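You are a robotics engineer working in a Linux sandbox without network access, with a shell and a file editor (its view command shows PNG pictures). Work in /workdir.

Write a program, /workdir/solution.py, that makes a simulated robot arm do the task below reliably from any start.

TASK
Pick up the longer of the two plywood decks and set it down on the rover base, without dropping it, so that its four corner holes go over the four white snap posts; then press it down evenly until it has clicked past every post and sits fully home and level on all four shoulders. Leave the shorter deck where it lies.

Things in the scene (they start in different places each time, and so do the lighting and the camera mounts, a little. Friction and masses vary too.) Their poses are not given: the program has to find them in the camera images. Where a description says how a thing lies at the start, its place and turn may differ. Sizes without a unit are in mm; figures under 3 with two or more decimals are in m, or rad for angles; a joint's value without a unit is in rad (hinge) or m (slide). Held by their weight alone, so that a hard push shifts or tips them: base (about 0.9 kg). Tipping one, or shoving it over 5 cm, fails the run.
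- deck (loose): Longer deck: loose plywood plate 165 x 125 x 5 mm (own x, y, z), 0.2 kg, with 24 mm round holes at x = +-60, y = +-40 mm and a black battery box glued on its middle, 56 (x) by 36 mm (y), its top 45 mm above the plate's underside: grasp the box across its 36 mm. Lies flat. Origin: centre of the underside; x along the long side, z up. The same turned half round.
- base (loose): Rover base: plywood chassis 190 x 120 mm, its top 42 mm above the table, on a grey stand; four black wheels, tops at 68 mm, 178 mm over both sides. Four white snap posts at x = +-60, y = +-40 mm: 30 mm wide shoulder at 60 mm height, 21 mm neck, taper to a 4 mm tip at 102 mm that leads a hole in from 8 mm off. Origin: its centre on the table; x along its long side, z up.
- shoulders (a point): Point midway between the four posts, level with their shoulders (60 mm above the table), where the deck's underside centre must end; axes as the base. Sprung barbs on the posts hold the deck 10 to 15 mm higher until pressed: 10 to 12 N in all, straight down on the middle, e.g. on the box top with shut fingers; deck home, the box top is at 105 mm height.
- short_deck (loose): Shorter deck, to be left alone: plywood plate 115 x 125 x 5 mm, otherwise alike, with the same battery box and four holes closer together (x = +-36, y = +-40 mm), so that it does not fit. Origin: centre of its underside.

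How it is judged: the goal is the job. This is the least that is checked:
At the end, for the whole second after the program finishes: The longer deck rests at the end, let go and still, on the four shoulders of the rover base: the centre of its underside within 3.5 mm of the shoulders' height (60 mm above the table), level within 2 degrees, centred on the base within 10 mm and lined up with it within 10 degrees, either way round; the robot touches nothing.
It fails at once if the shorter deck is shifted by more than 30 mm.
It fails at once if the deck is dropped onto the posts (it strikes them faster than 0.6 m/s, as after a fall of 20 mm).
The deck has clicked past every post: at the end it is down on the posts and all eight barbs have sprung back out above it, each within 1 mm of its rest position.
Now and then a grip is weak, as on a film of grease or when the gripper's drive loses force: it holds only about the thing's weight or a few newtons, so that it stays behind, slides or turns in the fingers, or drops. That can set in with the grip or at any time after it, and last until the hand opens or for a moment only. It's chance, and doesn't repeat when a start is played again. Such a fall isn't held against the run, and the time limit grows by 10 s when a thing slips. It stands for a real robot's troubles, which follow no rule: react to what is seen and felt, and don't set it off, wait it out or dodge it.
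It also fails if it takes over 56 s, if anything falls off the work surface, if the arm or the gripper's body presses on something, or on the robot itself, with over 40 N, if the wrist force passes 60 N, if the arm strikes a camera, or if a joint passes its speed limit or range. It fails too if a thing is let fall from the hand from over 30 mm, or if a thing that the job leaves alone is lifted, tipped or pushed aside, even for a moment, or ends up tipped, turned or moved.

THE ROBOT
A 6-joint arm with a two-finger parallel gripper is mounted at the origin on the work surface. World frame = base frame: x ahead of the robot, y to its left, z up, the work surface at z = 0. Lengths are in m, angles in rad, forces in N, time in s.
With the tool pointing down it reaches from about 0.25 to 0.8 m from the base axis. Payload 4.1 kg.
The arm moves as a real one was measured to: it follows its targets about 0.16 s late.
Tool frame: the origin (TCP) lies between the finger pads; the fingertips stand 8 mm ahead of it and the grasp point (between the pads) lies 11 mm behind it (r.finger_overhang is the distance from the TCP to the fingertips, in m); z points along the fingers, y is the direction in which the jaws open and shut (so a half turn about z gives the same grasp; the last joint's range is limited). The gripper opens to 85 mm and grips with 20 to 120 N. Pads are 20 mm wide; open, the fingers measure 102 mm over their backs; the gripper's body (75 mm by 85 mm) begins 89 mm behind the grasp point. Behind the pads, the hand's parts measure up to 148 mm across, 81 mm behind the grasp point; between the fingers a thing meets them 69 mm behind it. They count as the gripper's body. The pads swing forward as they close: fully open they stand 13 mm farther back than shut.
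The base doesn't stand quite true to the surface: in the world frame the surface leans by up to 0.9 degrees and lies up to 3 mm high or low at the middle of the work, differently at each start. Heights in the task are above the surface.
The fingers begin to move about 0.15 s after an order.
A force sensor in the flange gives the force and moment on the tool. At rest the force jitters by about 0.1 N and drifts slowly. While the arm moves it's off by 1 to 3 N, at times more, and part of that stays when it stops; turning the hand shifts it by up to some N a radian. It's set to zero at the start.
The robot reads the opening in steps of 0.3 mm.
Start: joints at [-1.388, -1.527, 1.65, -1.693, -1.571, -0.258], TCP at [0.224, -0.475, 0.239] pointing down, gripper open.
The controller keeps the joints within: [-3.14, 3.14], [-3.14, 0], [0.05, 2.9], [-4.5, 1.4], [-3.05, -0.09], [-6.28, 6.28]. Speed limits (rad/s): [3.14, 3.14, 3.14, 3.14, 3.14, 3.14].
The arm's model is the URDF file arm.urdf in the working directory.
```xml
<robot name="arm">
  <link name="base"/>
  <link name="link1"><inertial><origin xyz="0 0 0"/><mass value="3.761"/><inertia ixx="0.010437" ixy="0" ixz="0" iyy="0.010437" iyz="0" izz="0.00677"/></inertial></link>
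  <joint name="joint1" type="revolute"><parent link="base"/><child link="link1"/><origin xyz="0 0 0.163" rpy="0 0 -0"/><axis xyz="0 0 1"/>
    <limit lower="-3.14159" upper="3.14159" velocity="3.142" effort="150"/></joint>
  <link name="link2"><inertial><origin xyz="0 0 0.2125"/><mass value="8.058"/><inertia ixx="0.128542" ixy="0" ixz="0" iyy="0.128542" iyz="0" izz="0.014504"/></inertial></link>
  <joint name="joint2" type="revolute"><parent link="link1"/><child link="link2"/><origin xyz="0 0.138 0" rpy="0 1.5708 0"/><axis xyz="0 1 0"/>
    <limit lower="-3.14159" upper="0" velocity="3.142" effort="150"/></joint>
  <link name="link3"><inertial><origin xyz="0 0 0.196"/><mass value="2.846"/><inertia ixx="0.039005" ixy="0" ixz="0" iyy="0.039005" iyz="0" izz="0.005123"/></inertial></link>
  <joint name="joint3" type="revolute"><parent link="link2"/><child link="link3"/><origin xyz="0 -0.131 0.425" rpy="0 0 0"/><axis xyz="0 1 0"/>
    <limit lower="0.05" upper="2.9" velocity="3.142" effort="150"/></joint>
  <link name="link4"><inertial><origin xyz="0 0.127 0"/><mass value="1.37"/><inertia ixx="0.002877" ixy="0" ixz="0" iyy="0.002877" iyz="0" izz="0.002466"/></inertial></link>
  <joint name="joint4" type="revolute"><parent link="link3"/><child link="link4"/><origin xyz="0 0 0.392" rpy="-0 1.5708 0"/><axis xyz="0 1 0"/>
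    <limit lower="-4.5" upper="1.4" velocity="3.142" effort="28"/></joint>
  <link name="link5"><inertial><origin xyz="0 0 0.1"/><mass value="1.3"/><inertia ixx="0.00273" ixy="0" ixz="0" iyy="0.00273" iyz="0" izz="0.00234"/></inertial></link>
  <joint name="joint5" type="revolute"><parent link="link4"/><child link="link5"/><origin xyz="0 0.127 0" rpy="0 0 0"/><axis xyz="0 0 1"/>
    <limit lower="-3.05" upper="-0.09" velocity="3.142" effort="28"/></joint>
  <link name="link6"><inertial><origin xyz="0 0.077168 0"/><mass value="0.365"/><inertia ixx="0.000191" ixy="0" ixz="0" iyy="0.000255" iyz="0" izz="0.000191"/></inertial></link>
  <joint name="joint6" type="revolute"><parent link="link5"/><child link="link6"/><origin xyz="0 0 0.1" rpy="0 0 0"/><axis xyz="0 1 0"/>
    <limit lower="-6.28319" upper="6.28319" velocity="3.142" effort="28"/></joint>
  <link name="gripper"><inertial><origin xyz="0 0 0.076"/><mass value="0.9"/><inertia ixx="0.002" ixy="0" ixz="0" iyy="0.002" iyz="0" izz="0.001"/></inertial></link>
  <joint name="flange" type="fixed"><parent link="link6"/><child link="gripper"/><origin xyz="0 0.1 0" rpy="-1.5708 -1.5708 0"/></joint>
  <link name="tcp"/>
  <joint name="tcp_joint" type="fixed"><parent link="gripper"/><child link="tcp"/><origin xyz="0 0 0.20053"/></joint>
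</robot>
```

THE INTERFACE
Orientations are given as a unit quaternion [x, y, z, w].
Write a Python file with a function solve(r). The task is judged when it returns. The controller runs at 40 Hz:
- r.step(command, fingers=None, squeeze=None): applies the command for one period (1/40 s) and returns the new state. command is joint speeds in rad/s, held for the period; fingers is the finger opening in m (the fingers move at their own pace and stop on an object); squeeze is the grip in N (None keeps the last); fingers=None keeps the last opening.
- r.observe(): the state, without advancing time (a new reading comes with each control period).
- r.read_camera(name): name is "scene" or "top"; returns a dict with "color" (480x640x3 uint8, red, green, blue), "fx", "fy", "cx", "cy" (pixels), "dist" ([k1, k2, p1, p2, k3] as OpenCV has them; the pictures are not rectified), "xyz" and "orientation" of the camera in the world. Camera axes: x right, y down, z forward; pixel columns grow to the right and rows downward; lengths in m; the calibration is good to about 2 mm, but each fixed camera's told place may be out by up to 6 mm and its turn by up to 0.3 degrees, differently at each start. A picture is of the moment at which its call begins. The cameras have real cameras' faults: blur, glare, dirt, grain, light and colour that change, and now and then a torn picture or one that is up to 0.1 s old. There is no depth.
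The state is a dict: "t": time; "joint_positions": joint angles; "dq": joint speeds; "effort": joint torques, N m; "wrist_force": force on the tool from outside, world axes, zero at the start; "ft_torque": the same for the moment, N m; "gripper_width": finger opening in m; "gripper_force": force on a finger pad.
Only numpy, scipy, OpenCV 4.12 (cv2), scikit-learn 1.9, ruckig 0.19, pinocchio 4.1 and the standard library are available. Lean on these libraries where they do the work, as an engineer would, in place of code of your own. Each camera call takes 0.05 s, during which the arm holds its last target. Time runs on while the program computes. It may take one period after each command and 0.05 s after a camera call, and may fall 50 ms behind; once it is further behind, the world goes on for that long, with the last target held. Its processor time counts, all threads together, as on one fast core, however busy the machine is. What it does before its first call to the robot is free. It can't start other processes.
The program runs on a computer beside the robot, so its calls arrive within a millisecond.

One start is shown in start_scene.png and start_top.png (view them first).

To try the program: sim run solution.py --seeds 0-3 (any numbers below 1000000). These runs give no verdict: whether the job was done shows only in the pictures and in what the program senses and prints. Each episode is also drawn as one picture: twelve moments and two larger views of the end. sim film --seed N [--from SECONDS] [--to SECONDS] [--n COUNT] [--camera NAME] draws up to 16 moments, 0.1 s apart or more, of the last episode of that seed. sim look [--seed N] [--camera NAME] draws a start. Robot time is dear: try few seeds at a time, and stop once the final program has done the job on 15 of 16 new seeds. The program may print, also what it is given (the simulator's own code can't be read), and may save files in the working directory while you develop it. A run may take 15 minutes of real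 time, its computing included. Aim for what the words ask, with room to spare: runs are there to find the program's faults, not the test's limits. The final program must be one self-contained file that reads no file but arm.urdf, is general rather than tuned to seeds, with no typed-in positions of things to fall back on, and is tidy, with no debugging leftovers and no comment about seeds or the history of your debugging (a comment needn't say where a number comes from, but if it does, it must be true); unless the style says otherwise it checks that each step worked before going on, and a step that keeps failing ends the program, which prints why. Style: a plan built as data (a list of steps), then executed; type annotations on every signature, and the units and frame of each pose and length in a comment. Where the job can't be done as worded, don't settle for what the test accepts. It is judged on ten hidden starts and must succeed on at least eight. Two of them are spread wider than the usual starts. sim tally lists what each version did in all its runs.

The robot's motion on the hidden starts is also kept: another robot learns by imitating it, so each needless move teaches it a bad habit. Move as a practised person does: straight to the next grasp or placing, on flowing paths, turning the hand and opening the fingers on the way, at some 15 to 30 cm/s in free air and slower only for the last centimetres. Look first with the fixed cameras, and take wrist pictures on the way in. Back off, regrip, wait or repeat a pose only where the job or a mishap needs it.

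View /workdir/start_scene.png

View /workdir/start_top.png

```bash
cd /workdir; ls -la; cat arm.urdf | head -50; sim --help; which python python3; python3 -c "import cv2, pinocchio, ruckig; print(cv2.__version__)"; nproc
```

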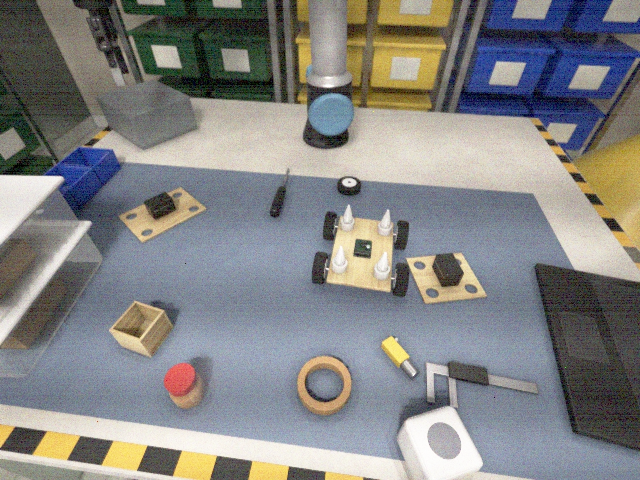

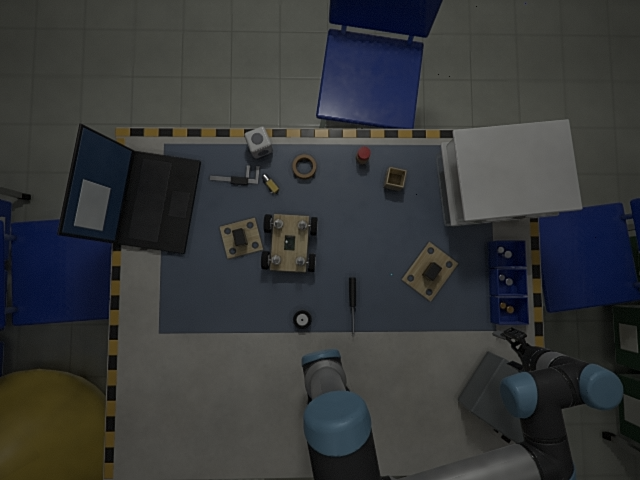

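```text
total 976
drwxr-xr-x  3 agent agent   4096 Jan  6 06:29 .
drwxr-xr-x 23 root  root    4096 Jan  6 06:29 ..
-rw-r--r--  1 agent agent   2854 Jan  1  1970 arm.urdf
drwxr-xr-x  2 agent agent   4096 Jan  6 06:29 pics
-rw-r--r--  1 agent agent 652429 Jan  1  1970 start_scene.png
-rw-r--r--  1 agent agent 325711 Jan  1  1970 start_top.png
<robot name="arm">
  <link name="base"/>
  <link name="link1"><inertial><origin xyz="0 0 0"/><mass value="3.761"/><inertia ixx="0.010437" ixy="0" ixz="0" iyy="0.010437" iyz="0" izz="0.00677"/></inertial></link>
  <joint name="joint1" type="revolute"><parent link="base"/><child link="link1"/><origin xyz="0 0 0.163" rpy="0 0 -0"/><axis xyz="0 0 1"/>
    <limit lower="-3.14159" upper="3.14159" velocity="3.142" effort="150"/></joint>
  <link name="link2"><inertial><origin xyz="0 0 0.2125"/><mass value="8.058"/><inertia ixx="0.128542" ixy="0" ixz="0" iyy="0.128542" iyz="0" izz="0.014504"/></inertial></link>
  <joint name="joint2" type="revolute"><parent link="link1"/><child link="link2"/><origin xyz="0 0.138 0" rpy="0 1.5708 0"/><axis xyz="0 1 0"/>
    <limit lower="-3.14159" upper="0" velocity="3.142" effort="150"/></joint>
  <link name="link3"><inertial><origin xyz="0 0 0.196"/><mass value="2.846"/><inertia ixx="0.039005" ixy="0" ixz="0" iyy="0.039005" iyz="0" izz="0.005123"/></inertial></link>
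  <joint name="joint3" type="revolute"><parent link="link2"/><child link="link3"/><origin xyz="0 -0.131 0.425" rpy="0 0 0"/><axis xyz="0 1 0"/>
    <limit lower="0.05" upper="2.9" velocity="3.142" effort="150"/></joint>
  <link name="link4"><inertial><origin xyz="0 0.127 0"/><mass value="1.37"/><inertia ixx="0.002877" ixy="0" ixz="0" iyy="0.002877" iyz="0" izz="0.002466"/></inertial></link>
  <joint name="joint4" type="revolute"><parent link="link3"/><child link="link4"/><origin xyz="0 0 0.392" rpy="-0 1.5708 0"/><axis xyz="0 1 0"/>
    <limit lower="-4.5" upper="1.4" velocity="3.142" effort="28"/></joint>
  <link name="link5"><inertial><origin xyz="0 0 0.1"/><mass value="1.3"/><inertia ixx="0.00273" ixy="0" ixz="0" iyy="0.00273" iyz="0" izz="0.00234"/></inertial></link>
  <joint name="joint5" type="revolute"><parent link="link4"/><child link="link5"/><origin xyz="0 0.127 0" rpy="0 0 0"/><axis xyz="0 0 1"/>
    <limit lower="-3.05" upper="-0.09" velocity="3.142" effort="28"/></joint>
  <link name="link6"><inertial><origin xyz="0 0.077168 0"/><mass value="0.365"/><inertia ixx="0.000191" ixy="0" ixz="0" iyy="0.000255" iyz="0" izz="0.000191"/></inertial></link>
  <joint name="joint6" type="revolute"><parent link="link5"/><child link="link6"/><origin xyz="0 0 0.1" rpy="0 0 0"/><axis xyz="0 1 0"/>
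    <limit lower="-6.28319" upper="6.28319" velocity="3.142" effort="28"/></joint>
  <link name="gripper"><inertial><origin xyz="0 0 0.076"/><mass value="0.9"/><inertia ixx="0.002" ixy="0" ixz="0" iyy="0.002" iyz="0" izz="0.001"/></inertial></link>
  <joint name="flange" type="fixed"><parent link="link6"/><child link="gripper"/><origin xyz="0 0.1 0" rpy="-1.5708 -1.5708 0"/></joint>
  <link name="tcp"/>
  <joint name="tcp_joint" type="fixed"><parent link="gripper"/><child link="tcp"/><origin xyz="0 0 0.20053"/></joint>
</robot>usage: sim [-h] {run,look,film,tally} ...

positional arguments:
  {run,look,film,tally}

options:
  -h, --help            show this help message and exit
/bin/python
/bin/python3
4.12.0
4
```

```bash
cd /workdir; sim run --help; sim look --help; sim film --help; ls pics; sim tally
```

```text
usage: sim run [-h] [--seeds SEEDS] [--film] program

positional arguments:
  program

options:
  -h, --help     show this help message and exit
  --seeds SEEDS
  --film
usage: sim look [-h] [--seed SEED] [--camera CAMERA]

options:
  -h, --help       show this help message and exit
  --seed SEED
  --camera CAMERA
usage: sim film [-h] [--seed SEED] [--from START] [--to STOP] [--n N]
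                [--camera CAMERA]

options:
  -h, --help       show this help message and exit
  --seed SEED
  --from START
  --to STOP
  --n N
  --camera CAMERA
no runs yet
```

```bash
cd /workdir; time sim look --seed 1; sim look --seed 1 --camera top; ls -la pics .
mkdir -p data
cat > capture.py <<'E'
import numpy as np, pickle, time, os
def solve(r):
    out={'state':r.observe(),'frames':[], 'overhang':r.finger_overhang}
    for i in range(5):
        for n in ('scene','top'):
            out['frames'].append((n,r.read_camera(n)))
    print(r.observe()); print([a for a in dir(r) if not a.startswith('_')])
    for n,f in out['frames'][:2]:
        print(n,{k:v for k,v in f.items() if k!='color'})
    k=len(os.listdir('data'))
    pickle.dump(out,open(f'data/cap_{k}_{os.getpid()}.pkl','wb'))
E
time sim run capture.py --seeds 0-1; ls data pics
```

```text
picture: /workdir/pics/look_1.png
picture: /workdir/pics/look_2.png
.:
total 976
drwxr-xr-x  3 agent agent   4096 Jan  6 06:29 .
drwxr-xr-x 23 root  root    4096 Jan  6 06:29 ..
-rw-r--r--  1 agent agent   2854 Jan  1  1970 arm.urdf
drwxr-xr-x  2 agent agent   4096 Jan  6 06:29 pics
-rw-r--r--  1 agent agent 652429 Jan  1  1970 start_scene.png
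-rw-r--r--  1 agent agent 325711 Jan  1  1970 start_top.png

pics:
total 652
drwxr-xr-x 2 agent agent   4096 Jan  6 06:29 .
drwxr-xr-x 3 agent agent   4096 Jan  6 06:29 ..
-rw-r--r-- 1 agent agent 321214 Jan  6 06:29 look_1.png
-rw-r--r-- 1 agent agent 334016 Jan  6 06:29 look_2.png
seed 0: ran (1.8 s)
  peaks (forces smoothed over 0.04 s; joint_speed as a share of its limit): {'wrist_N': 0.02, 'joint_speed': 0.0}
  printed:
    {'t': 0.5, 'joint_positions': array([-1.388052, -1.527096,  1.649592, -1.693164, -1.570764, -0.258096]), 'dq': array([-0.00040321, -0.00192859,  0.00092865, -0.00104381, -0.00079956,
           -0.0008552 ]), 'effort': array([-1.57237403e-01, -2.44856155e+01, -2.29987572e+01, -2.53446954e+00,
            2.44127810e-03, -3.78310080e-04]), 'wrist_force': array([ 0.00938251, -0.09117244,  0.00033384]), 'ft_torque': array([ 0.00022593, -0.00574856,  0.00313751]), 'gripper_force': 0.0, 'gripper_width': 0.085362}
    ['MotionError', 'finger_overhang', 'observe', 'read_camera', 'step']
    scene {'fx': 336.7111111111111, 'fy': 336.7111111111111, 'cx': 319.5, 'cy': 239.5, 'dist': array([ 0.003 , -0.0001,  0.    ,  0.    ,  0.    ]), 'xyz': array([1.00579347, 0.07893839, 0.57225501]), 'orientation': array([ 0.61702871,  0.69229124, -0.27394221, -0.25488052])}
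    top {'fx': 350.31333333333333, 'fy': 350.31333333333333, 'cx': 325.24666666666667, 'cy': 249.57333333333335, 'dist': array([0., 0., 0., 0., 0.]), 'xyz': array([0.44185191, 0.01255989, 1.20567886]), 'orientation': array([-0.70390805,  0.70927019, -0.02474728,  0.02892805])}
seed 1: ran (1.8 s)
  peaks (forces smoothed over 0.04 s; joint_speed as a share of its limit): {'wrist_N': 0.02, 'joint_speed': 0.0}
  printed:
    {'t': 0.5, 'joint_positions': array([-1.388124, -1.527108,  1.649604, -1.693224, -1.570788, -0.258096]), 'dq': array([ 0.00072309,  0.00055559, -0.00062323,  0.00107883, -0.00314884,
           -0.00101278]), 'effort': array([ 2.92650873e-01, -2.47638872e+01, -2.29705201e+01, -2.52069837e+00,
            2.75316365e-02, -2.36713892e-03]), 'wrist_force': array([ 0.14889211, -0.04420643,  0.2046991 ]), 'ft_torque': array([-0.0083773 ,  0.0053449 ,  0.00703198]), 'gripper_force': 0.0, 'gripper_width': 0.085362}
    ['MotionError', 'finger_overhang', 'observe', 'read_camera', 'step']
    scene {'fx': 336.7111111111111, 'fy': 336.7111111111111, 'cx': 319.5, 'cy': 239.5, 'dist': array([ 0.003 , -0.0001,  0.    ,  0.    ,  0.    ]), 'xyz': array([1.01498097, 0.06273348, 0.52465089]), 'orientation': array([ 0.63346399,  0.66506196, -0.28363048, -0.27562604])}
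    top {'fx': 350.31333333333333, 'fy': 350.31333333333333, 'cx': 325.24666666666667, 'cy': 249.57333333333335, 'dist': array([0., 0., 0., 0., 0.]), 'xyz': array([0.43925064, 0.03420618, 1.22512858]), 'orientation': array([-0.69945337,  0.71373049, -0.02580275,  0.02622964])}
2 run
data:
cap_0_1053.pkl
cap_1_1052.pkl

pics:
look_1.png
look_2.png

real	0m2.129s
user	0m0.019s
sys	0m0.004s

real	0m5.142s
user	0m0.021s
sys	0m0.000s
```

```bash
cd /workdir; cat > v.py <<'E'
import pickle,glob,cv2,numpy as np,sys
for i,f in enumerate(sorted(glob.glob('data/cap*'))):
    d=pickle.load(open(f,'rb')); print(d['overhang'])
    for n in ('scene','top'):
        ims=[fr['color'] for m,fr in d['frames'] if m==n]
        cv2.imwrite(f'pics/c{i}_{n}.png',cv2.resize(np.mean(ims,0).astype(np.uint8)[...,::-1],None,fx=2,fy=2,interpolation=cv2.INTER_CUBIC))
        print([im.mean().round(1) for im in ims])
E
python v.py; python -c "
import cv2;print(cv2.imread('/workdir/pics/look_1.png').shape)"
```

View /workdir/pics/c1_scene.png

View /workdir/pics/c1_top.png

View /workdir/pics/look_1.png

```text
0.008
[np.float64(105.3), np.float64(105.5), np.float64(105.8), np.float64(105.8), np.float64(105.6)]
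[np.float64(89.7), np.float64(89.6), np.float64(88.9), np.float64(89.6), np.float64(91.4)]
0.008
[np.float64(133.9), np.float64(132.9), np.float64(133.7), np.float64(133.5), np.float64(134.4)]
[np.float64(117.6), np.float64(117.6), np.float64(118.9), np.float64(117.6), np.float64(118.8)]
(480, 640, 3)
```

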